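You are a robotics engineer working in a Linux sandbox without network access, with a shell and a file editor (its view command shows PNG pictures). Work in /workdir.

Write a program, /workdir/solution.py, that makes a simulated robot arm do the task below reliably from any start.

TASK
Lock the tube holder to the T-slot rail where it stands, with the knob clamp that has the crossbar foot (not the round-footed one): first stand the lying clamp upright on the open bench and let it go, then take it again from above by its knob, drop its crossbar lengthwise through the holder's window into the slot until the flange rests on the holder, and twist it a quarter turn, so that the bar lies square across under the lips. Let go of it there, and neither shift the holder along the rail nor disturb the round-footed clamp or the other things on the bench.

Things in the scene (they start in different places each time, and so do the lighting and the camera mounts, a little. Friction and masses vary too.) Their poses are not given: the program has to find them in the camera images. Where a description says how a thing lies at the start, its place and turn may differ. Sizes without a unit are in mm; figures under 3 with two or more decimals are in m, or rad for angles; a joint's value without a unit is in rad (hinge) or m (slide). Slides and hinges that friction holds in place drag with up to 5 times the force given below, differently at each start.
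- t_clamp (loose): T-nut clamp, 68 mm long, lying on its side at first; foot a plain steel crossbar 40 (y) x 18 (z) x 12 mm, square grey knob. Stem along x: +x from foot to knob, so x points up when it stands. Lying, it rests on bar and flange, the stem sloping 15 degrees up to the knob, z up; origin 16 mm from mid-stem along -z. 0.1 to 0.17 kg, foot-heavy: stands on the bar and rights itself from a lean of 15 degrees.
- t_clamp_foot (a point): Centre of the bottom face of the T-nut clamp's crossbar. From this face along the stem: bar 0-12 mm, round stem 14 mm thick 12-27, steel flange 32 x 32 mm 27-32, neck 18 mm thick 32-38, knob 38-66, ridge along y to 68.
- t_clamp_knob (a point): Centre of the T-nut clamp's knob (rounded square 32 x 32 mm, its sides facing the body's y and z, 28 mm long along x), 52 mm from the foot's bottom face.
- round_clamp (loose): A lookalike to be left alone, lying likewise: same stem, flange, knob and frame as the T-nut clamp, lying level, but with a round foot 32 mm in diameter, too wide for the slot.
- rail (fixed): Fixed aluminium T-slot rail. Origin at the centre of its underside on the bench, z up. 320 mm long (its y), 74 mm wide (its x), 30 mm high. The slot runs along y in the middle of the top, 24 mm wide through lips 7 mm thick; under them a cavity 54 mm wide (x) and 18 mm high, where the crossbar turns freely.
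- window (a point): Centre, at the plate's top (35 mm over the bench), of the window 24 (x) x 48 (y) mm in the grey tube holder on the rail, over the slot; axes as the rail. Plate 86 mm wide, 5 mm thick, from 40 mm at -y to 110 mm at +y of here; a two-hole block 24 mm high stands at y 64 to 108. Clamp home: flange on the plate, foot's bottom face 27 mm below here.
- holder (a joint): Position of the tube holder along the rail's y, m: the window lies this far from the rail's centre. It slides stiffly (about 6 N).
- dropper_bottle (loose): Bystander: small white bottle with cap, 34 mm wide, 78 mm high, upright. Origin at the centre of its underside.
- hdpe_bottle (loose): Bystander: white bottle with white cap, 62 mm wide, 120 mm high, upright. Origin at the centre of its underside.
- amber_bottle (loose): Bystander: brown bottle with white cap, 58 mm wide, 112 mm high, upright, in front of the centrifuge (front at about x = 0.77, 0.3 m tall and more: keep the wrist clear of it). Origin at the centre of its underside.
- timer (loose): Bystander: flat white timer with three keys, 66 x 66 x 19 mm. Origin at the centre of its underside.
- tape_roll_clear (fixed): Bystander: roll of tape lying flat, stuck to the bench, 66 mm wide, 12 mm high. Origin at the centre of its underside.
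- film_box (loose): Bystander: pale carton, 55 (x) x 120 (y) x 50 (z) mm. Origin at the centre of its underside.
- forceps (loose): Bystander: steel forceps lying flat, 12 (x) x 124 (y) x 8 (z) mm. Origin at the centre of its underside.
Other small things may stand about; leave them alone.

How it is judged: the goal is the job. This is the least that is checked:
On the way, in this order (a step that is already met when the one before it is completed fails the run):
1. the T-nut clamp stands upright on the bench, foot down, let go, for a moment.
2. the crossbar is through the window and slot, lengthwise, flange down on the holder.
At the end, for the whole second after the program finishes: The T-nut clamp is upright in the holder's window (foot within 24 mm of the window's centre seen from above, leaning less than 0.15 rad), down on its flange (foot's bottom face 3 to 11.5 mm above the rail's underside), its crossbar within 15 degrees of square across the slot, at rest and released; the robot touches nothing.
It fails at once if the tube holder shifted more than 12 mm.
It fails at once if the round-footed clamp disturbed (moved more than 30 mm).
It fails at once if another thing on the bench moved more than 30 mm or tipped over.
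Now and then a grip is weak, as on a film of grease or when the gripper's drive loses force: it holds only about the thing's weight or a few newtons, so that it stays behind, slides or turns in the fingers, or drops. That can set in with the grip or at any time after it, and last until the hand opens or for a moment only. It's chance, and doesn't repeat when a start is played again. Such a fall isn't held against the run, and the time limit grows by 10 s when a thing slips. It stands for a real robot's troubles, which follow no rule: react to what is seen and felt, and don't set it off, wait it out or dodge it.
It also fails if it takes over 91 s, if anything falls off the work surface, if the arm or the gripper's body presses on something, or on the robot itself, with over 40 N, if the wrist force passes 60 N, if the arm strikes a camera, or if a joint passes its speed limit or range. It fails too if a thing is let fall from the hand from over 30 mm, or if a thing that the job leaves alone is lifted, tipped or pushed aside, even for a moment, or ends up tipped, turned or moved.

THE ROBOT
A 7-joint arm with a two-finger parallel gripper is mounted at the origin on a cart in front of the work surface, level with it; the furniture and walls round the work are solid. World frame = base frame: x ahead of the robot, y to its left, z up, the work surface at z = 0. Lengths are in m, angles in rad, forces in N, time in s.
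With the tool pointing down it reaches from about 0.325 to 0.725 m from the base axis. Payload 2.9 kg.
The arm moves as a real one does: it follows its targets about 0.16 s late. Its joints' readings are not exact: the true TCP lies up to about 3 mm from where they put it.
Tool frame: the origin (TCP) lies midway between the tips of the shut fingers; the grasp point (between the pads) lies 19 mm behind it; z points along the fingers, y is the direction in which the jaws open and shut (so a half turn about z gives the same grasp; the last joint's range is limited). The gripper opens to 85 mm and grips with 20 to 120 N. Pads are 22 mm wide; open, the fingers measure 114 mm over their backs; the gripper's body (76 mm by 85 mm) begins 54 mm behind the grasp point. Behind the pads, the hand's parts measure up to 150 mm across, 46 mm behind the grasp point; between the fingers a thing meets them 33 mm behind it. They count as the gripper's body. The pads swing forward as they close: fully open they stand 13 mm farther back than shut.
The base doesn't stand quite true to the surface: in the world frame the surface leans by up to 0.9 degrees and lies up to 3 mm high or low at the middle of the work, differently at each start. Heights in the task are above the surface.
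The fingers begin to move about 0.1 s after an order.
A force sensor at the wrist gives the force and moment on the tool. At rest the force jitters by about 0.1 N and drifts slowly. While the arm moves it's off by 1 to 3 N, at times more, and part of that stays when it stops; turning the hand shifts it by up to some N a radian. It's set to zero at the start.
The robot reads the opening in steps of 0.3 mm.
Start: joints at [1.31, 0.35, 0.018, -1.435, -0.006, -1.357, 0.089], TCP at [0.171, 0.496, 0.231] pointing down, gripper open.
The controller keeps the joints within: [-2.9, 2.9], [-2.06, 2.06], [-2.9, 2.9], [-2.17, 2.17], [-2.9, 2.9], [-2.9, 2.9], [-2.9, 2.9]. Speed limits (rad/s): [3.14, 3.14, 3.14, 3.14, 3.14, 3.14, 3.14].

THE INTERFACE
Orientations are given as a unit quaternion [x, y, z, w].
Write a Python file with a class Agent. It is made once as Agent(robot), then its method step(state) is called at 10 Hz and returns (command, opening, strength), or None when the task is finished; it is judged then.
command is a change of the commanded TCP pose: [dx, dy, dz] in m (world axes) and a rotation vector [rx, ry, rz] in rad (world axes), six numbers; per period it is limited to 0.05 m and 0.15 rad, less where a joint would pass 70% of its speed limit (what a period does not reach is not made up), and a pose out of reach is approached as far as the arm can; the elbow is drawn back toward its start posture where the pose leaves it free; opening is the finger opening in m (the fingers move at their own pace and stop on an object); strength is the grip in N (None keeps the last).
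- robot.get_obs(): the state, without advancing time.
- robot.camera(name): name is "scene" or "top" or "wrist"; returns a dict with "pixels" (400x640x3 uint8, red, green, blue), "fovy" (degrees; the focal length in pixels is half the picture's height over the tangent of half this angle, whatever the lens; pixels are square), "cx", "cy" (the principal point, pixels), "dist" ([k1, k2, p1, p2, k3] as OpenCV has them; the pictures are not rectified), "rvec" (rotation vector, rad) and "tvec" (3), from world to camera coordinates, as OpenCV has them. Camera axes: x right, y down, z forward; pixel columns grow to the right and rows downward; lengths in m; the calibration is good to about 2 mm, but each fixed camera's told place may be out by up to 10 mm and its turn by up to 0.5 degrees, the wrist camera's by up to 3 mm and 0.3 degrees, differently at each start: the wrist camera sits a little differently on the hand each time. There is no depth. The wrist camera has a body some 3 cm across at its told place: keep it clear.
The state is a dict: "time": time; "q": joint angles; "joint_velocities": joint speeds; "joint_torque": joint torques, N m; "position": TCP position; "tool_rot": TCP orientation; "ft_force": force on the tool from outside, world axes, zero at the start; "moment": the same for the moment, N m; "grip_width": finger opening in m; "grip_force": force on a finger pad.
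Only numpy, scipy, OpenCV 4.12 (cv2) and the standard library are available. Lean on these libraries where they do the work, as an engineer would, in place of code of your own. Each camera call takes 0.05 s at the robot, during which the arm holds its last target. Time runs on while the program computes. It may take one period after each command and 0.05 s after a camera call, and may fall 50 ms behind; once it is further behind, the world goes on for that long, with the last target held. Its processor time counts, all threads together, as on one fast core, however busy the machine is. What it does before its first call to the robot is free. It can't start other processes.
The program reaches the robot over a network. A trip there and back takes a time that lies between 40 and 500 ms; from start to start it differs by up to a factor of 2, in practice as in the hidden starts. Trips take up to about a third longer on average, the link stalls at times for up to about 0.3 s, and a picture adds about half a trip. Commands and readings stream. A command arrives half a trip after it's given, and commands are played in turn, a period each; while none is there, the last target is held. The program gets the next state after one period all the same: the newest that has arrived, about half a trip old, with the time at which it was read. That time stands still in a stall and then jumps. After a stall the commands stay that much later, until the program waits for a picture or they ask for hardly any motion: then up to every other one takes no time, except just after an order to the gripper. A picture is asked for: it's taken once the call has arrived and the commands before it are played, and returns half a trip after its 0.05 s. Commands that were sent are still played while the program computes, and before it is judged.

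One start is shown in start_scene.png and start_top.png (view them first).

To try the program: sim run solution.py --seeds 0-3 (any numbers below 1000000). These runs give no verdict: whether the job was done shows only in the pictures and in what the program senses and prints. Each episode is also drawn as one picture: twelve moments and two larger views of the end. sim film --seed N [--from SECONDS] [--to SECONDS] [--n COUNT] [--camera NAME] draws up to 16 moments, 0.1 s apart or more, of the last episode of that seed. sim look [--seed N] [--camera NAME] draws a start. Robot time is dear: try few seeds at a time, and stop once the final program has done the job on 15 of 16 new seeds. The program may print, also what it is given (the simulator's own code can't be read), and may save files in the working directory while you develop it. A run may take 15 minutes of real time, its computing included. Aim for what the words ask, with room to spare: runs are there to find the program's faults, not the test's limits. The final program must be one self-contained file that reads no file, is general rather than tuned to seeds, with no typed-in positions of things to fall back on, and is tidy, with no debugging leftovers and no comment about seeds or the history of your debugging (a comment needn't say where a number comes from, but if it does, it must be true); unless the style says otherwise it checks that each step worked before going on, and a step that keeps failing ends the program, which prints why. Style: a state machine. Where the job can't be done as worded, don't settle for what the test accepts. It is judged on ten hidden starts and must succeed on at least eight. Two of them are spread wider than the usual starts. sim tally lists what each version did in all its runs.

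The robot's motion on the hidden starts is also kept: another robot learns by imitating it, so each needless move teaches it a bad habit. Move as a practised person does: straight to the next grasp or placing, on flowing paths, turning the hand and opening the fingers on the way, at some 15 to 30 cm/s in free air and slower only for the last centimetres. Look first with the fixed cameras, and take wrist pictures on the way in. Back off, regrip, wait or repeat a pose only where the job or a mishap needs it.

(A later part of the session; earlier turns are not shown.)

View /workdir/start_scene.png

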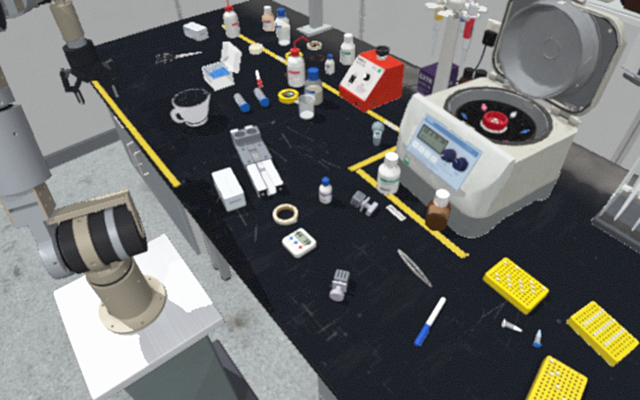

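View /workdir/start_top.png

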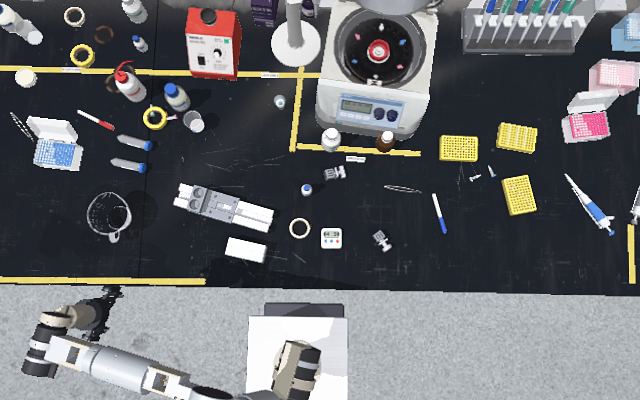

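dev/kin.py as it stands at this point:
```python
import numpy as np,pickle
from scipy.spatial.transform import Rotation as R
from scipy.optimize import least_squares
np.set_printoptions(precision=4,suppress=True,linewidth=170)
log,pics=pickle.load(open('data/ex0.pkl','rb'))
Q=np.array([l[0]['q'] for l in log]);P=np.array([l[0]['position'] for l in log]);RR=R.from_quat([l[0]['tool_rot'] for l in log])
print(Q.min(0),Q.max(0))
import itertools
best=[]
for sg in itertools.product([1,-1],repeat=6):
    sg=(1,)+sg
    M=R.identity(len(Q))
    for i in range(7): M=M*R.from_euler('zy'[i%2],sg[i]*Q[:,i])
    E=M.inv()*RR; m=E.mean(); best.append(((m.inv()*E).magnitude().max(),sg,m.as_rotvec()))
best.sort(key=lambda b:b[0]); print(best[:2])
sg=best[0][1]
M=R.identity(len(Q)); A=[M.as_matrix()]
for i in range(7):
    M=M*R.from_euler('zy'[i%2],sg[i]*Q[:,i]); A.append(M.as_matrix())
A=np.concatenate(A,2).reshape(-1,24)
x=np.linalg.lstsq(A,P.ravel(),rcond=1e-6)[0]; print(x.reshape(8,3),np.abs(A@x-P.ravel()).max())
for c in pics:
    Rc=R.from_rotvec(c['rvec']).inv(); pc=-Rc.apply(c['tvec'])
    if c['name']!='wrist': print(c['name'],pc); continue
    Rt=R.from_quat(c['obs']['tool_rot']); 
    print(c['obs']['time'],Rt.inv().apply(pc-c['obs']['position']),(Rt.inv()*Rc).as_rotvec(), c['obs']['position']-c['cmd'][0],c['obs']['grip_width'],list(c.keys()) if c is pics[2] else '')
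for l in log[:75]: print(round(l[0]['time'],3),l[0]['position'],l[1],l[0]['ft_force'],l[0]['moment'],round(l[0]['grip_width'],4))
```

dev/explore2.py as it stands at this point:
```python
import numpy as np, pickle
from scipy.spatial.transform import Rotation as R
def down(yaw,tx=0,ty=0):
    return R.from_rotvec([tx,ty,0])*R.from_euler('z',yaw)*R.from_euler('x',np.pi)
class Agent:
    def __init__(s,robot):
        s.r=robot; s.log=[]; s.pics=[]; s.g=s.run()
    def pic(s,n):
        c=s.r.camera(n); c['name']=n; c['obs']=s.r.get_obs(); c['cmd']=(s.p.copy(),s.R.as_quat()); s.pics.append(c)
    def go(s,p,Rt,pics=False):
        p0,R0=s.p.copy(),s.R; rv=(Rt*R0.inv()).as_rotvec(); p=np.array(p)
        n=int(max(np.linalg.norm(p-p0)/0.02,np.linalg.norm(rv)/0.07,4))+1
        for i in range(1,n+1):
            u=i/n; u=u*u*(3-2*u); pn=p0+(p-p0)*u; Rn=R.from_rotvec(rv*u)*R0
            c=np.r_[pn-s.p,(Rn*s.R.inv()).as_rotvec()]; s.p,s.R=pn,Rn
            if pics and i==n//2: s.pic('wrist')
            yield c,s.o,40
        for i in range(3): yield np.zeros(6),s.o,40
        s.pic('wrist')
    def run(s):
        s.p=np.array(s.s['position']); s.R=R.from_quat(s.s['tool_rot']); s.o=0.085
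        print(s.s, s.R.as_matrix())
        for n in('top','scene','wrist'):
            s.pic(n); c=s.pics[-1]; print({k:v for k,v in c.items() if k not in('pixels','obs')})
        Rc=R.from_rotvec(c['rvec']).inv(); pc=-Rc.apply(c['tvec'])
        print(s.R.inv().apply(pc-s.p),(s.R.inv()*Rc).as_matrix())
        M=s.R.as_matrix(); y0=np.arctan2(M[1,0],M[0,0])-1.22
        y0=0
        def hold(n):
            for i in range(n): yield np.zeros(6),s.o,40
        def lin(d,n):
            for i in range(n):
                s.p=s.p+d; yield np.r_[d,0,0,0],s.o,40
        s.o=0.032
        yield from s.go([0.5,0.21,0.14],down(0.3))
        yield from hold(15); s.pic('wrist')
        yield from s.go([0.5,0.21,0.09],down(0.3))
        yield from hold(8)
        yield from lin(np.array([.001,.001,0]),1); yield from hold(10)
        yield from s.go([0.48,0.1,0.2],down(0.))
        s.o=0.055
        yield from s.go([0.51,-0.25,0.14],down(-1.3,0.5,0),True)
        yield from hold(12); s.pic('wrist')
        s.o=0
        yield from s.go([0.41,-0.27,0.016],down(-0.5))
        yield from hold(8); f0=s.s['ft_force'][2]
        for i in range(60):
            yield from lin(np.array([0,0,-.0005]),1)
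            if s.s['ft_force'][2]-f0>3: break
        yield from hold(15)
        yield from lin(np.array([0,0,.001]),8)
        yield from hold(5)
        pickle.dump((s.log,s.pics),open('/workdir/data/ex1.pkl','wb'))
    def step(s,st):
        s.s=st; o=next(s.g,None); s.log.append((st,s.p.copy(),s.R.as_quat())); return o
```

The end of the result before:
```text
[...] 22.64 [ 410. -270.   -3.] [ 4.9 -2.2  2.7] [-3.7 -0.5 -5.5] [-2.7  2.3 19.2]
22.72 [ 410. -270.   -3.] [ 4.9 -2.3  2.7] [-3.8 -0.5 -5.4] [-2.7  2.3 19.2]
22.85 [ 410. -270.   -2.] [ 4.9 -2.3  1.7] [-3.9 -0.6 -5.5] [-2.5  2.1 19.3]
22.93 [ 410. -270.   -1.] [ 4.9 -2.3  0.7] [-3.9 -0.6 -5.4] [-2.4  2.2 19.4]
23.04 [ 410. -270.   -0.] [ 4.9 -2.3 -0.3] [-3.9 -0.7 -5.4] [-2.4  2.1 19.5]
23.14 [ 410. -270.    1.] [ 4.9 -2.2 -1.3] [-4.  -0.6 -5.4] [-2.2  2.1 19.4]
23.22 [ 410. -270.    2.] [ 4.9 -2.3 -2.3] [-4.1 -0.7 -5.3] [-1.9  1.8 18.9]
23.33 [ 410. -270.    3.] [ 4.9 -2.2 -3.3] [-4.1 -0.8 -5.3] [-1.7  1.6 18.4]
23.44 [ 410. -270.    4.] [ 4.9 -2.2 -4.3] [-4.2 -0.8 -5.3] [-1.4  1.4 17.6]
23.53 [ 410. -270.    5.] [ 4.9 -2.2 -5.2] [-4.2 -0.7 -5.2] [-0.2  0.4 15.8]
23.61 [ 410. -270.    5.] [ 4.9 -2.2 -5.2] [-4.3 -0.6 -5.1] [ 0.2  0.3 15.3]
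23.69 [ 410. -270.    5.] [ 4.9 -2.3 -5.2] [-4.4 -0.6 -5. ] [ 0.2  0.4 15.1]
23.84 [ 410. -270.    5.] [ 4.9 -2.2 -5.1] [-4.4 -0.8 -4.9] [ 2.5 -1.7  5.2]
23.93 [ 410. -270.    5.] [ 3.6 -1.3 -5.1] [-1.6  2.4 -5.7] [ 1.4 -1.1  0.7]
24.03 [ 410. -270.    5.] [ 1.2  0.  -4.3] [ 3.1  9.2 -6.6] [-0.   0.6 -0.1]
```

```bash
cd /workdir; cat > dev/p1_vision.py <<'E'
"""Stand the T-nut clamp up, take it again by its knob and lock the tube holder with it.

Layout: geometry, part models, vision, arm and obstacle models, planning, and last the
state machine (class Agent). Poses are 4x4 matrices; part models are written in mm.
"""
import cv2
import numpy as np
from scipy import ndimage
from scipy.interpolate import BSpline
from scipy.spatial import ConvexHull
from scipy.spatial.transform import Rotation

cv2.setNumThreads(1)
inv, norm, rad = np.linalg.inv, np.linalg.norm, np.radians
MM = 1e-3
UP = np.array([0.0, 0.0, 1.0])


# ------------------------------------------------------------------------- geometry

def shift(x=0.0, y=0.0, z=0.0):
    pose = np.eye(4)
    pose[:3, 3] = x, y, z
    return pose


def turn(x=0.0, y=0.0, z=0.0):
    pose = np.eye(4)
    pose[:3, :3] = cv2.Rodrigues(np.array([x, y, z], float))[0]
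    return pose


def apply(pose, points):
    return np.asarray(points) @ pose[:3, :3].T + pose[:3, 3]


def wrap(angle, period=2 * np.pi):
    return (angle + period / 2) % period - period / 2


def heading(vector):
    return np.arctan2(vector[..., 1], vector[..., 0])


def span(half, step):
    n = round(half / step)
    return step * np.arange(-n, n + 1)


def grid(xs, ys, zs):
    return np.stack(np.meshgrid(xs, ys, zs, indexing="ij"), -1).reshape(-1, 3).astype(float)


# ---------------------------------------------------------------------- part models

def rectangle(x0, x1, y0, y1):
    return np.array([[x0, y0], [x1, y0], [x1, y1], [x0, y1]], float)


def circle(radius, x=0.0, y=0.0, n=16):
    a = np.arange(n) * 2 * np.pi / n
    return np.c_[x + radius * np.cos(a), y + radius * np.sin(a)]


def rounded_square(half, radius):
    a = (np.arange(4)[:, None] + np.linspace(0, 1, 4)).ravel() * np.pi / 2
    centres = np.repeat([[1, 1], [-1, 1], [-1, -1], [1, -1]], 4, axis=0) * (half - radius)
    return centres + radius * np.c_[np.cos(a), np.sin(a)]


def level(outline, z):
    return np.c_[outline, np.full(len(outline), float(z))]


class Model:
    """Convex prisms along z, with sample points on their edges and surface marks.

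    prisms: (counter-clockwise outline, z0, z1, grey).
    marks: (loop of points, counter-clockwise about the normal; normal; dark inside?).
    """

    def __init__(self, prisms, marks=(), spacing=3.0):
        self.corners, self.greys, planes, rows = [], [], [], []

        def edge(a, b, left, right, part, dark=False):
            length = norm(b - a)
            n = max(1, round(length / spacing))
            for u in (np.arange(n) + 0.5) / n:
                rows.append(((a + u * (b - a)) * MM, (b - a) / length, left, right, part, dark))

        for part, (outline, z0, z1, grey) in enumerate(prisms):
            low, high = level(outline, z0), level(outline, z1)
            sides = np.cross(np.roll(low, -1, 0) - low, UP)
            sides /= norm(sides, axis=1, keepdims=True)
            for i in range(len(outline)):
                j = (i + 1) % len(outline)
                edge(low[i], low[j], sides[i], -UP, part)
                edge(high[i], high[j], UP, sides[i], part)
                edge(low[i], high[i], sides[i - 1], sides[i], part)
            planes.append(np.c_[np.vstack([sides, UP, -UP]),
                                -np.r_[(sides * low).sum(1), z1, -z0] * MM])
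            self.corners.append(np.vstack([low, high]) * MM)
            self.greys.append(grey)
        for loop, normal, dark in marks:
            for a, b in zip(loop, np.roll(loop, -1, 0)):
                edge(a, b, normal, normal, -1, dark)
        self.points, self.tangents, self.left, self.right, self.part, self.dark = map(
            np.array, zip(*rows))
        self.planes = np.vstack(planes)
        self.first_plane = np.cumsum([0] + [len(p) for p in planes[:-1]])

    def edges(self, eye):
        """Outline and mark samples seen from `eye` (model frame).

        Gives points, tangents, and two masks: outlines against the background, and rims
        of dark marks. The part, or a mark's bright side, lies left of the tangent.
        """
        ray = self.points - eye
        left, right = (ray * self.left).sum(1), (ray * self.right).sum(1)
        outline = (left < 0) != (right < 0)
        mark = (self.part < 0) & (left < -0.35 * norm(ray, axis=1))
        i = np.flatnonzero(outline | mark)
        rate = ray[i] @ self.planes[:, :3].T + 1e-12
        cross = -(self.planes[:, :3] @ eye + self.planes[:, 3] + 0.1 * MM) / rate
        enter = np.maximum.reduceat(np.where(rate < 0, cross, -np.inf), self.first_plane, 1)
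        leave = np.minimum.reduceat(np.where(rate > 0, cross, np.inf), self.first_plane, 1)
        pierced = enter < leave
        seen = ~(pierced & (enter < 1)).any(1)
        outer = (outline[i] & ~pierced.any(1))[seen]
        i = i[seen]
        flip = np.where((left[i] > 0) | self.dark[i], -1.0, 1.0)
        return self.points[i], self.tangents[i] * flip[:, None], outer, self.dark[i]


def clamp_model(foot):
    """Clamp frame: origin at the knob's centre, z from foot to knob, y along the crossbar."""
    prisms = [(foot, -52, -40, 1.0),
              (circle(7), -40, -25, 1.0),
              (rectangle(-16, 16, -16, 16), -25, -20, 0.9),
              (circle(9), -20, -14, 0.8),
              (rounded_square(16, 5), -13.5, 13.5, 0.65)]
    marks = [(level(rectangle(-1.5, 1.5, -13, 13), 15), UP, True)]
    for quarter in range(4):
        side = turn(z=quarter * np.pi / 2) @ turn(y=np.pi / 2)
        for y in (-8, 0, 8):
            groove = level(rectangle(-9, 9, y - 1, y + 1), 16.2)
            marks.append((apply(side, groove), side[:3, 2], True))
    return Model(prisms, marks)


def holder_model():
    """Holder frame: origin at the window's centre on the plate's top, axes as the rail."""
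    prisms = [(rectangle(-37, 37, -75, 100), -35, -5, 1.0),
              (rectangle(-43, 43, -40, 110), -5, 0, 0.75),
              (rectangle(-43, 43, 64, 108), 0, 24, 0.7)]
    marks = [(level(rectangle(-12, 12, -24, 24), 0), UP, False)]
    marks += [(level(circle(16, x, 86), 24), UP, False) for x in (-20, 20)]
    return Model(prisms, marks, spacing=4.0)


T_CLAMP = clamp_model(rectangle(-9, 9, -20, 20))
ROUND_CLAMP = clamp_model(circle(16, n=32))
HOLDER = holder_model()
RAIL = Model([(rectangle(-38, 38, -160, 160), 15, 30, 1.0)], spacing=8.0)

FOOT = 0.052            # knob's centre to the foot's bottom face
PLATE_TOP = 0.035       # above the bench
SEAT_DEPTH = 0.027      # foot's bottom face below the plate's top when the clamp is home

# Rest poses on a surface at z = 0; a lying clamp's knob points along +x.
LYING = shift(z=0.0222) @ turn(y=rad(75))
LYING_LEVEL = shift(z=0.016) @ turn(y=rad(90))
ON_BAR_END = shift(z=0.017) @ turn(y=rad(94)) @ turn(z=rad(90))
STANDING = shift(z=FOOT)


# --------------------------------------------------------------------------- vision

class View:
    """A rectified picture with its camera pose."""

    DIRECTIONS = 16

    def __init__(self, shot):
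        pixels = np.asarray(shot["pixels"])
        self.focal = pixels.shape[0] / 2 / np.tan(rad(shot["fovy"]) / 2)
        self.centre = np.array([shot["cx"], shot["cy"]])
        self.size = np.array(pixels.shape[1::-1])
        self.matrix = np.array([[self.focal, 0, shot["cx"]], [0, self.focal, shot["cy"]], [0, 0, 1]])
        self.colour = cv2.undistort(pixels, self.matrix, np.asarray(shot["dist"], float))
        self.grey = cv2.cvtColor(self.colour, cv2.COLOR_RGB2GRAY).astype(np.float32)
        self.pose = inv(shift(*shot["tvec"]) @ turn(*shot["rvec"]))
        smooth = cv2.GaussianBlur(self.grey, (0, 0), 0.6)
        self.gradient = cv2.merge([cv2.Scharr(smooth, -1, 1, 0, scale=1 / 32),
                                   cv2.Scharr(smooth, -1, 0, 1, scale=1 / 32)])
        self._responses = None

    def project(self, points):
        local = (points - self.pose[:3, 3]) @ self.pose[:3, :3]
        return self.focal * local[..., :2] / np.maximum(local[..., 2:], 0.01) + self.centre

    def inside(self, pixels, border=3):
        return ((pixels >= border) & (pixels < self.size - border)).all(-1)

    def responses(self):
        """Nearness of an edge for each gradient direction: signed maps, then unsigned."""
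        if self._responses is None:
            size, angle = cv2.cartToPolar(*cv2.split(self.gradient))
            strength = (255 * size ** 2 / (size ** 2 + 25)).astype(np.uint8)
            angle = (angle * (255.9 / (2 * np.pi))).astype(np.uint8)
            maps = []
            for k in range(self.DIRECTIONS):
                match = np.cos(2 * np.pi * (np.arange(256) / 256 - k / self.DIRECTIONS))
                table = (255 * np.maximum(match, 0) ** 6).astype(np.uint8)
                response = cv2.multiply(cv2.LUT(angle, table), strength, scale=1 / 255)
                maps.append(cv2.blur(cv2.dilate(response, np.ones((3, 3))), (3, 3)))
            maps = np.array(maps)
            unsigned = np.maximum(maps, np.roll(maps, self.DIRECTIONS // 2, 0))
            self._responses = np.concatenate([maps, unsigned])
        return self._responses

    def foreground(self):
        """Mask of what is brighter or more colourful than the dark bench."""
        small = cv2.resize(self.colour, None, fx=0.25, fy=0.25, interpolation=cv2.INTER_AREA)
        bench = cv2.medianBlur(cv2.morphologyEx(cv2.medianBlur(small, 5), cv2.MORPH_OPEN,
                                                np.ones((15, 15))), 21)
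        bench = np.minimum(cv2.resize(bench, tuple(self.size)), 95)
        red, green, blue = cv2.split(self.colour.astype(np.int16) - bench)
        return ((green > 32) | (np.abs(red - blue) > 20)).astype(np.uint8)


def expected_edges(view, model, pose, on_dark):
    """World points, pixels, image normals (dark to bright) and whether that sense is known."""
    points, tangents, outer, dark = model.edges((view.pose[:3, 3] - pose[:3, 3]) @ pose[:3, :3])
    world = apply(pose, points)
    pixels = view.project(world)
    along = view.project(apply(pose, points + tangents * MM)) - pixels
    normals = along[:, ::-1] * [1, -1] / (norm(along, axis=1, keepdims=True) + 1e-9)
    return world, pixels, normals, dark | (outer & on_dark)


def nearest_edges(view, pixels, normals, signed, reach):
    """Offset along each normal to the best image edge within `reach` pixels, and its weight."""
    steps = span(reach + 0.5, 0.5)
    line = (pixels[:, None] + steps[:, None] * normals[:, None]).astype(np.float32)
    gradient = cv2.remap(view.gradient, line, None, cv2.INTER_LINEAR)
    across = np.einsum("nsk,nk->ns", gradient, normals)
    across = np.where(signed[:, None], across, np.abs(across))
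    before, here, after = across[:, :-2], across[:, 1:-1], across[:, 2:]
    peak = (here >= before) & (here > after) & (here > 2)
    peak &= here > 0.85 * np.hypot(gradient[:, 1:-1, 0], gradient[:, 1:-1, 1])
    weight = peak * here ** 2 / (here ** 2 + 16)
    best = (weight * np.sqrt(np.abs(here)) / (1 + 2 * (steps[1:-1] / reach) ** 2)).argmax(1)
    at = np.arange(len(pixels)), best
    bend = np.minimum(before[at] - 2 * here[at] + after[at], -1e-6)
    offset = steps[best + 1] + np.clip(0.25 * (before[at] - after[at]) / bend, -0.5, 0.5)
    return offset, weight[at] * view.inside(pixels)


def refine(view, model, pose, slack, on_dark=True, frame=np.eye(4), reaches=(6, 4, 3, 2, 2)):
    """Fit a pose to the image's edges; gives (share of the model's edges found, pose).

    slack: how far the pose may be out along and about the axes of `frame`.
    """
    axes, start, change = frame[:3, :3], pose, np.zeros(6)
    prior = np.diag(1 / np.square(slack))
    for reach in reaches:
        world, pixels, normals, signed = expected_edges(view, model, pose, on_dark)
        offset, weight = nearest_edges(view, pixels, normals, signed, reach)
        depth = (world - view.pose[:3, 3]) @ view.pose[:3, 2]
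        pull = np.c_[view.focal * normals, -((pixels - view.centre) * normals).sum(1)]
        pull = pull / depth[:, None] @ view.pose[:3, :3].T
        jacobian = np.c_[pull @ axes, np.cross(world - pose[:3, 3], pull) @ axes]
        step = np.zeros(6)
        for scale in (reach, reach / 2, reach / 4):
            robust = weight / (1 + ((offset - jacobian @ step) / scale) ** 2)
            step = np.linalg.solve(jacobian.T * robust @ jacobian + prior,
                                   jacobian.T @ (robust * offset) - prior @ change)
        change += step
        pose = turn(*axes @ change[3:]) @ start
        pose[:3, 3] = start[:3, 3] + axes @ change[:3]
    return float(np.mean(weight * np.exp(-0.5 * (offset - jacobian @ step) ** 2))), pose


def search(view, model, guesses, offsets, on_dark=True):
    """Each guess moved by the offset that suits the edges best: (score, pose), best first."""
    responses, found = view.responses(), []
    width, height = view.size
    for pose in guesses:
        _, pixels, normals, signed = expected_edges(view, model, pose, on_dark)
        layer = np.rint(heading(normals) / (2 * np.pi) * View.DIRECTIONS).astype(np.int32)
        layer = layer % View.DIRECTIONS + View.DIRECTIONS * ~signed
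        moves = np.rint(view.project(pose[:3, 3] + offsets) - view.project(pose[:3, 3]))
        moves, pixels = moves.astype(np.int32), np.rint(pixels[::2]).astype(np.int32)
        column = np.clip(moves[:, :1] + pixels[:, 0], 0, width - 1)
        row = np.clip(moves[:, 1:] + pixels[:, 1], 0, height - 1)
        score = responses.take((layer[::2] * height + row) * width + column).mean(1) / 255
        found.append((score.max(), shift(*offsets[score.argmax()]) @ pose))
    return sorted(found, key=lambda fit: -fit[0])


def locate(view, model, guesses, offsets, slack, on_dark=True, frame=np.eye(4), keep=3):
    """Search, then refine the best few; gives (score, pose)."""
    fits = [refine(view, model, pose, slack, on_dark, frame)
            for _, pose in search(view, model, guesses, offsets, on_dark)[:keep]]
    return max(fits, key=lambda fit: fit[0])


def sketch(view, model, pose, corner, size):
    """Flat-shaded picture of a model in the window of `size` pixels at `corner`."""
    zoom = 4
    canvas = np.zeros((size[1] * zoom, size[0] * zoom), np.uint8)
    parts = [(apply(pose, corners), grey) for corners, grey in zip(model.corners, model.greys)]
    for corners, grey in sorted(parts, key=lambda p: -norm(p[0].mean(0) - view.pose[:3, 3])):
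        pixels = ((view.project(corners) - corner + 0.5) * zoom - 0.5) * 16
        cv2.fillConvexPoly(canvas, cv2.convexHull(pixels.astype(np.int32)), 255 * grey, shift=4)
    small = cv2.resize(canvas, tuple(size), interpolation=cv2.INTER_AREA)
    return cv2.GaussianBlur(small.astype(np.float32), (0, 0), 0.6)
E
cat > dev/viz.py <<'E'
import cv2,numpy as np
def overlay(S,view,items,half=70,size=560,txt='',centre=None):
    c=view.project(items[0][1][:3,3]) if centre is None else np.array(centre); z=size/(2*half)
    A=np.array([[z,0,size/2-z*c[0]],[0,z,size/2-z*c[1]]])
    im=cv2.warpAffine(np.uint8(255*(view.colour[:,:,::-1]/255.)**.75),A,(size,size),flags=cv2.INTER_CUBIC)
    for m,p in items:
        _,px,n,sg=S.expected_edges(view,m,p,True)
        for q,nn,s in zip(px@A[:,:2].T+A[:,2],n,sg):
            cv2.circle(im,tuple(np.int32(q*4)),5,(0,0,255) if s else (0,255,0),-1,cv2.LINE_AA,2)
    cv2.putText(im,txt,(5,18),0,.55,(0,255,255),1,cv2.LINE_AA); return im
def sheet(L,n=3,name='/workdir/m.png'):
    L=list(L)
    while len(L)%n: L.append(L[0]*0)
    cv2.imwrite(name,np.vstack([np.hstack(L[i:i+n]) for i in range(0,len(L),n)]))
E
cat > dev/t1.py <<'E'
import pickle,time,p1_vision as S
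from p1_vision import *
from viz import *
np.set_printoptions(precision=1,suppress=True,linewidth=170)
log,pics=pickle.load(open('data/ex0.pkl','rb'))
V=[View(p) for p in pics[3:]]; L=[]
for name,xy,idx in(('T',(0.51,-0.09),(3,4,5,7,8)),('R',(0.49,-0.24),(3,4,5,6,7))):
  for i in idx:
    r=[]
    for m,rest in((T_CLAMP,LYING),(ROUND_CLAMP,LYING_LEVEL)):
        t=time.process_time()
        s,p=locate(V[i],m,[shift(*xy)@turn(z=a)@rest for a in np.arange(36)*rad(10)],grid(span(.03,.002),span(.03,.002),[0]),[.05,.05,.005,.01,.01,1])
        print(name,i,round(s,2),p[:3,3]*1e3,round(np.degrees(heading(p[:3,2])),1),round(time.process_time()-t,3)); r.append((s,m,p))
    s,m,p=max(r,key=lambda a:a[0])
    if (name,i) in(('T',5),('T',7),('T',8),('R',5)): L.append(overlay(S,V[i],[(m,p)],txt=f'{s:.2f}',centre=V[i].project(apply(p,[0,0,-.02]))))
for i in(1,2):
    s,p=locate(V[i],HOLDER,[shift(.53,.22,.035)@turn(z=a) for a in span(.5,.05)],grid(span(.03,.002),span(.03,.002),[0]),[.05,.05,.005,.01,.01,1])
    print(i,round(s,2),p[:3,3]*1e3,np.degrees(heading(p[:3,0])));L.append(overlay(S,V[i],[(HOLDER,p)],half=120+50*(i-1),centre=V[i].project(apply(p,[0,.04,0]))))
sheet(L)
E
python3 dev/t1.py
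```

View /workdir/m.png

```text
T 3 0.78 [511.5 -75.9  16.7] 114.7 0.057
T 3 0.44 [511.8 -77.4  15.5] 115.5 0.043
T 4 0.7 [514.9 -75.   23.4] 114.5 0.058
T 4 0.52 [515.3 -75.5  16. ] 114.3 0.041
T 5 0.78 [515.8 -72.1  20.5] 114.5 0.053
T 5 0.49 [516.4 -73.3  20.5] 111.1 0.041
T 7 0.76 [515.3 -76.5  15.1] 114.2 0.052
T 7 0.45 [516.8 -79.3  13.5] 111.7 0.044
T 8 0.69 [512.3 -78.6  17.3] 114.9 0.057
T 8 0.34 [511.8 -82.4  11.5] 113.5 0.04
R 3 0.56 [ 498.7 -232.4   12.2] 69.2 0.043
R 3 0.76 [ 496.2 -238.6    7.4] 64.2 0.042
R 4 0.46 [ 500.3 -233.9   14.5] 63.9 0.04
R 4 0.78 [ 498.5 -237.     7.3] 64.5 0.038
R 5 0.39 [ 502.8 -235.5   21.8] 60.2 0.04
R 5 0.79 [ 500.4 -235.2   14.3] 64.2 0.04
R 6 0.39 [ 503.9 -228.3   12.8] 62.9 0.054
R 6 0.82 [ 502.6 -231.6   13.7] 64.8 0.043
R 7 0.41 [ 499.8 -233.5   14.7] 71.0 0.042
R 7 0.78 [ 499.4 -239.     8.8] 63.7 0.04
1 0.55 [557.5 251.6  39.3] -17.256463832181712
2 0.48 [557.3 250.9  36.4] -17.653001124498115
```

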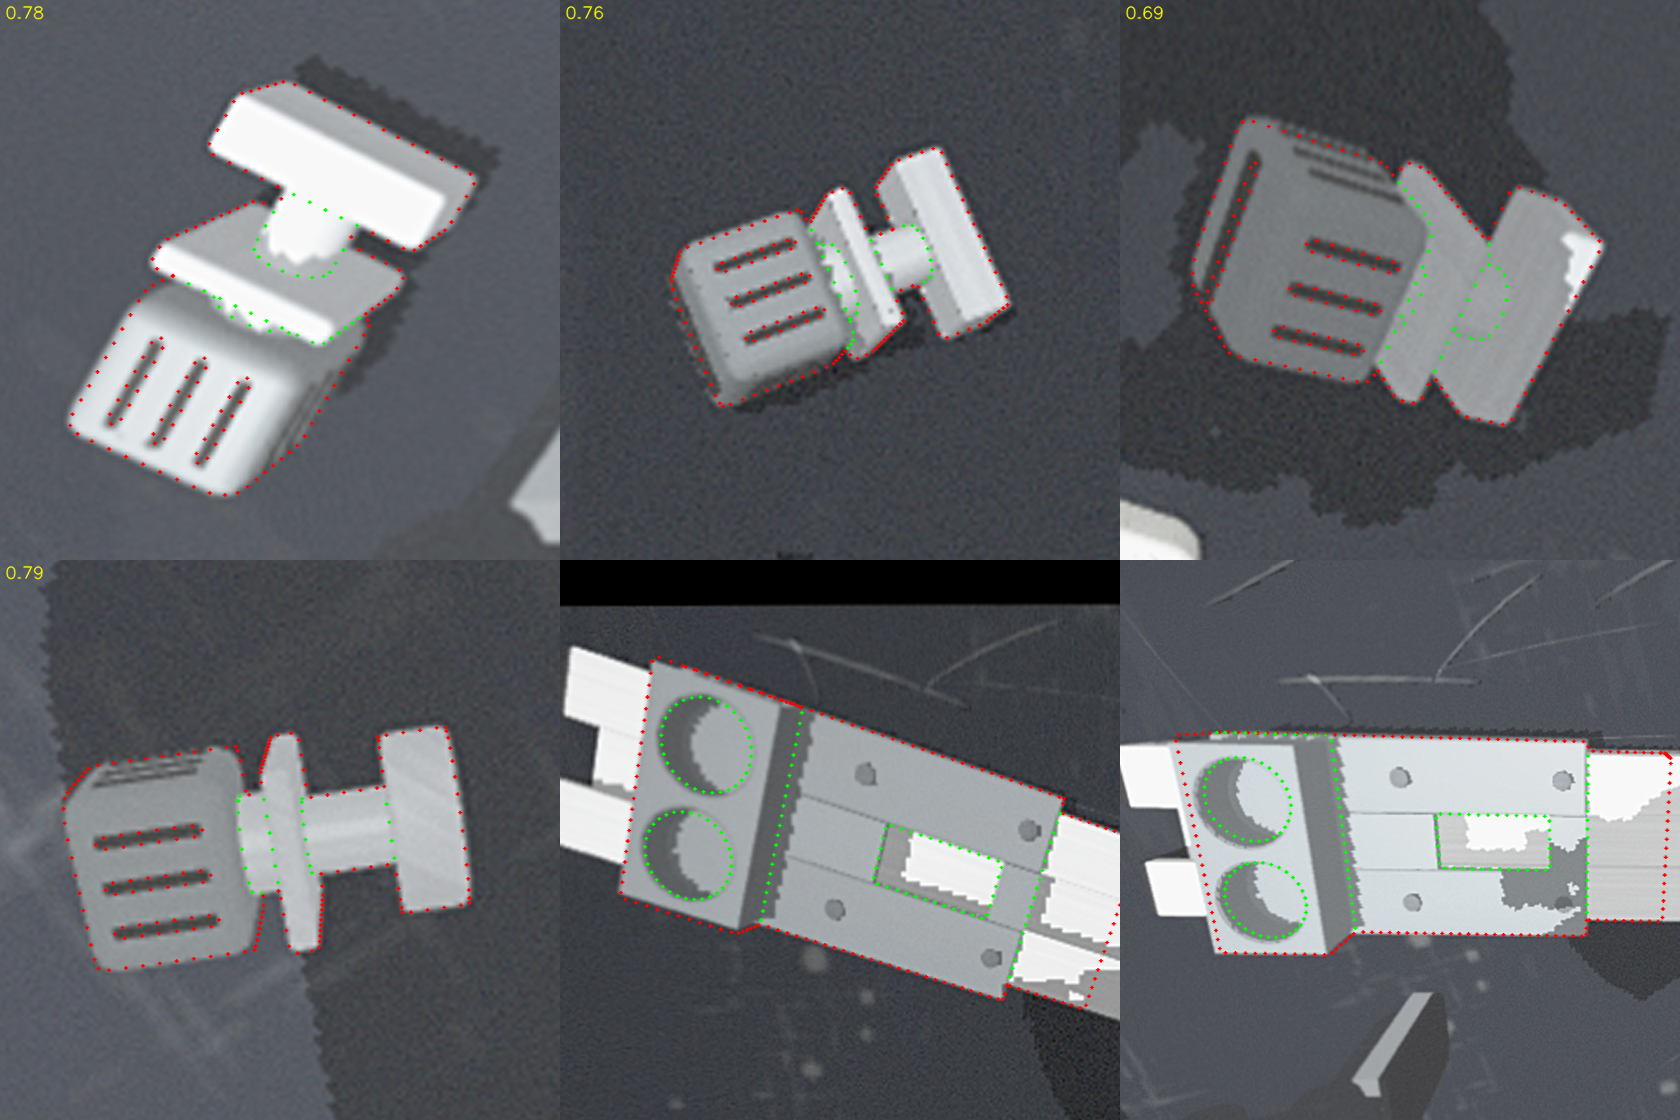

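```bash
cd /workdir; python3 - <<'E'
s=open('dev/p1_vision.py').read()
s=s.replace("prisms: (counter-clockwise outline, z0, z1, grey).","prisms: (counter-clockwise outline, z0, z1, radius of the edges, grey).")
s=s.replace('''        def edge(a, b, left, right, part, dark=False):
            length = norm(b - a)
            n = max(1, round(length / spacing))
            for u in (np.arange(n) + 0.5) / n:
                rows.append(((a + u * (b - a)) * MM, (b - a) / length, left, right, part, dark))

        for part, (outline, z0, z1, grey) in enumerate(prisms):''','''        def edge(a, b, left, right, radius=0.0, mark=False, dark=False):
            length = norm(b - a)
            n = max(1, round(length / spacing))
            core = a - radius * (left + right) / (1 + left @ right)
            for u in (np.arange(n) + 0.5) / n:
                rows.append(((core + u * (b - a)) * MM, (b - a) / length, left, right,
                             radius * MM, mark, dark))

        for outline, z0, z1, radius, grey in prisms:''')
s=s.replace("-UP, part)","-UP, radius)").replace("sides[i], part)","sides[i], radius)").replace("normal, normal, -1, dark)","normal, normal, mark=True, dark=dark)")
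s=s.replace('''        self.points, self.tangents, self.left, self.right, self.part, self.dark = map(
            np.array, zip(*rows))''','''        (self.points, self.tangents, self.left, self.right, self.radius, self.mark,
         self.dark) = map(np.array, zip(*rows))''')
a=s.index("        mark = (self.part < 0)"); b=s.index("def clamp_model")
s=s[:a]+'''        i = np.flatnonzero(outline | (self.mark & (left < -0.35 * norm(ray, axis=1))))
        tangents = self.tangents[i] * np.where((left[i] > 0) | self.dark[i], -1, 1)[:, None]
        outward = np.cross(ray[i], tangents)
        points = self.points[i] + outward * (self.radius[i] / (norm(outward, axis=1) + 1e-9))[:, None]
        rate = (points - eye) @ self.planes[:, :3].T + 1e-12
        cross = -(self.planes[:, :3] @ eye + self.planes[:, 3] + 0.7 * MM) / rate
        enter = np.maximum.reduceat(np.where(rate < 0, cross, -np.inf), self.first_plane, 1)
        leave = np.minimum.reduceat(np.where(rate > 0, cross, np.inf), self.first_plane, 1)
        pierced = enter < leave
        seen = ~(pierced & (enter < 1)).any(1)
        outer = outline[i] & ~pierced.any(1)
        return points[seen], tangents[seen], outer[seen], self.dark[i][seen]


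'''+s[b:]
a=s.index("def clamp_model"); b=s.index("T_CLAMP =")
s=s[:a]+'''PAR=dict(rb=.7,rf=.7,rk=1.5,kr=5,gy=8,gl=9,gc=0,gh=16.2,rz=15.5,rl=13,rw=1.5)
def clamp_model(foot):
    """Clamp frame: origin at the knob's centre, z from foot to knob, y along the crossbar."""
    P=PAR
    prisms = [(foot, -52, -40, P['rb'], 1.0),
              (circle(7), -40, -25, 0, 1.0),
              (rectangle(-16, 16, -16, 16), -25, -20, P['rf'], 0.9),
              (circle(9), -20, -14, 0, 0.8),
              (rounded_square(16, P['kr']), -14, 14, P['rk'], 0.65)]
    marks = [(level(rectangle(-P['rw'], P['rw'], -P['rl'], P['rl']), P['rz']), UP, True)]
    for quarter in range(4):
        side = turn(z=quarter * np.pi / 2) @ turn(y=np.pi / 2)
        for y in (-P['gy'], 0, P['gy']):
            groove = level(rectangle(P['gc']-P['gl'], P['gc']+P['gl'], y - 1, y + 1), P['gh'])
            marks.append((apply(side, groove), side[:3, 2], True))
    return Model(prisms, marks)


def holder_model():
    """Holder frame: origin at the window's centre on the plate's top, axes as the rail."""
    prisms = [(rectangle(-43, 43, -40, 110), -5, 0, 0, 0.75),
              (rectangle(-43, 43, 64, 108), 0, 24, 0, 0.7)]
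    marks = [(level(rectangle(-12, 12, -24, 24), 0), UP, False)]
    return Model(prisms, marks, spacing=4.0)


'''+s[b:]
s=s.replace("15, 30, 1.0)","15, 30, 0, 1.0)")
open('dev/p1_vision.py','w').write(s)
E
cat > dev/t2.py <<'E'
import pickle,time,p1_vision as S
from p1_vision import *
from viz import *
np.set_printoptions(precision=1,suppress=True,linewidth=170)
V0=[View(p) for p in pickle.load(open('data/ex0.pkl','rb'))[1][3:]]
V1=[View(p) for p in pickle.load(open('data/ex1.pkl','rb'))[1][3:]]
D=[];sl=[.05,.05,.02,.01,.01,1]
for V,xy,idx in((V0,(0.51,-0.08),(3,4,5,7,8)),(V0,(0.49,-0.24),(3,4,5,6,7)),(V1,(.5,-.2),(4,5,6)),(V1,(.58,-.14),(4,5,6))):
  for i in idx:
    r=[locate(V[i],m,[shift(*xy)@turn(z=a)@rest for a in np.arange(36)*rad(10)],grid(span(.05,.002),span(.05,.002),[0]),sl) for m,rest in((T_CLAMP,LYING),(ROUND_CLAMP,LYING_LEVEL))]
    k=int(r[1][0]>r[0][0])
    if r[k][0]>.6: D.append((V[i],k,r[k][1]))
def ev(pr=False):
    M=[clamp_model(rectangle(-9, 9, -20, 20)),clamp_model(circle(16, n=32))]
    r=[refine(v,M[k],p,sl,reaches=(2,2,2)) for v,k,p in D]
    if pr:
        for (s,p),d in zip(r,D): print(d[1],round(s,2),p[:3,3]*1e3,norm(p[:3,3]-d[0].pose[:3,3]).round(2))
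    return np.mean([a[0] for a in r])
ev(True)
for k,vs in dict(rb=[0,.5,1,1.5,2],rf=[0,.5,1,1.5,2],rk=[.5,1,1.5,2,2.3],kr=[3,4,5,6,7,8],gy=[7.5,7.8,8,8.2],gl=[8.5,9,9.5,10],gc=[-.5,0,.5,1],gh=[15.8,16,16.2,16.5],rz=[14.5,15,15.5,16],rl=[12,13,14,15],rw=[1,1.5,2,2.5]).items():
    r=[]
    for v in vs: PAR[k]=v; r.append(ev())
    PAR[k]=vs[int(np.argmax(r))]; print(k,vs,np.array(r)*1e3)
ev(True)
L=[]
for v,xy in((V0[1],(.55,.25)),(V0[2],(.55,.25)),(V1[1],(.5,.22)),(V1[2],(.5,.22))):
    s,p=locate(v,HOLDER,[shift(*xy,.035)@turn(z=a) for a in span(.5,.05)],grid(span(.04,.002),span(.04,.002),[0]),[.05,.05,.005,.01,.01,1],False)
    print(s,p[:3,3]*1e3)
    for z in(0,.024):
        g=grid(np.arange(-50,50,.2)*MM,np.arange(-50,130,.2)*MM,[z]); px=v.project(apply(p,g)).reshape(500,900,2).astype(np.float32)
        im=cv2.remap(v.colour[:,:,::-1],px,None,cv2.INTER_CUBIC); im[::50,::3]=(0,0,255); im[::3,::50]=(0,0,255); L.append(im)
sheet(L,2)
E
python3 dev/t2.py
```

View /workdir/m.png

```text
0 0.81 [511.7 -75.8  17.4] 0.36
0 0.73 [514.8 -74.9  22.9] 0.34
0 0.8 [515.9 -73.5  22.1] 0.32
0 0.76 [514.5 -76.4  18.6] 0.29
0 0.71 [512.5 -78.2  18.2] 0.26
1 0.78 [ 496.  -239.2    6.8] 0.43
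1 0.77 [ 498.6 -236.8    7.8] 0.35
1 0.78 [ 500.4 -235.2   14.5] 0.24
1 0.83 [ 502.5 -233.1   15.2] 0.28
1 0.8 [ 499.3 -238.7    9.6] 0.33
0 0.65 [ 493.4 -203.3   14.4] 0.34
0 0.77 [ 499.4 -200.9   19.1] 0.28
0 0.79 [ 499.4 -200.6   18.9] 0.28
1 0.79 [ 609.4 -171.3   13.3] 0.32
1 0.78 [ 609.4 -171.2   13.3] 0.32
rb [0, 0.5, 1, 1.5, 2] [763.7 770.5 770.7 767.5 762.4]
rf [0, 0.5, 1, 1.5, 2] [759.9 767.8 772.  770.2 766.6]
rk [0.5, 1, 1.5, 2, 2.3] [753.3 762.6 772.  780.7 785.2]
kr [3, 4, 5, 6, 7, 8] [770.1 782.  785.2 780.2 775.3 765.9]
gy [7.5, 7.8, 8, 8.2] [758.7 780.3 785.2 785.5]
gl [8.5, 9, 9.5, 10] [781.7 785.5 777.7 749.8]
gc [-0.5, 0, 0.5, 1] [784.3 785.5 778.7 757.7]
gh [15.8, 16, 16.2, 16.5] [780.6 784.9 785.5 783.6]
rz [14.5, 15, 15.5, 16] [783.8 784.8 785.5 785.3]
rl [12, 13, 14, 15] [785.8 785.5 785.6 784.5]
rw [1, 1.5, 2, 2.5] [783.6 785.8 787.8 787.6]
0 0.81 [511.9 -75.4  18.9] 0.35
0 0.74 [514.8 -74.9  22.9] 0.34
0 0.82 [515.9 -74.3  22.9] 0.32
0 0.78 [514.4 -76.4  19.3] 0.29
0 0.73 [512.8 -77.7  19.3] 0.26
1 0.81 [ 496.3 -238.2    8.1] 0.43
1 0.78 [ 498.8 -236.5    9.1] 0.34
1 0.8 [ 500.5 -235.2   14.9] 0.24
1 0.84 [ 502.4 -233.9   15.9] 0.28
1 0.83 [ 499.1 -238.1   10.7] 0.33
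0 0.69 [ 493.7 -202.5   15.9] 0.34
0 0.79 [ 499.5 -201.5   19.8] 0.28
0 0.8 [ 499.4 -201.2   19.7] 0.28
1 0.79 [ 609.4 -171.5   13.5] 0.32
1 0.79 [ 609.3 -171.5   13.6] 0.32
0.7000695754014773 [557.6 251.9  39.3]
0.5915000664643457 [556.8 251.1  34.3]
0.7264625389830611 [501.  209.5  32.7]
0.6494236940257458 [503.6 209.2  34.2]
```

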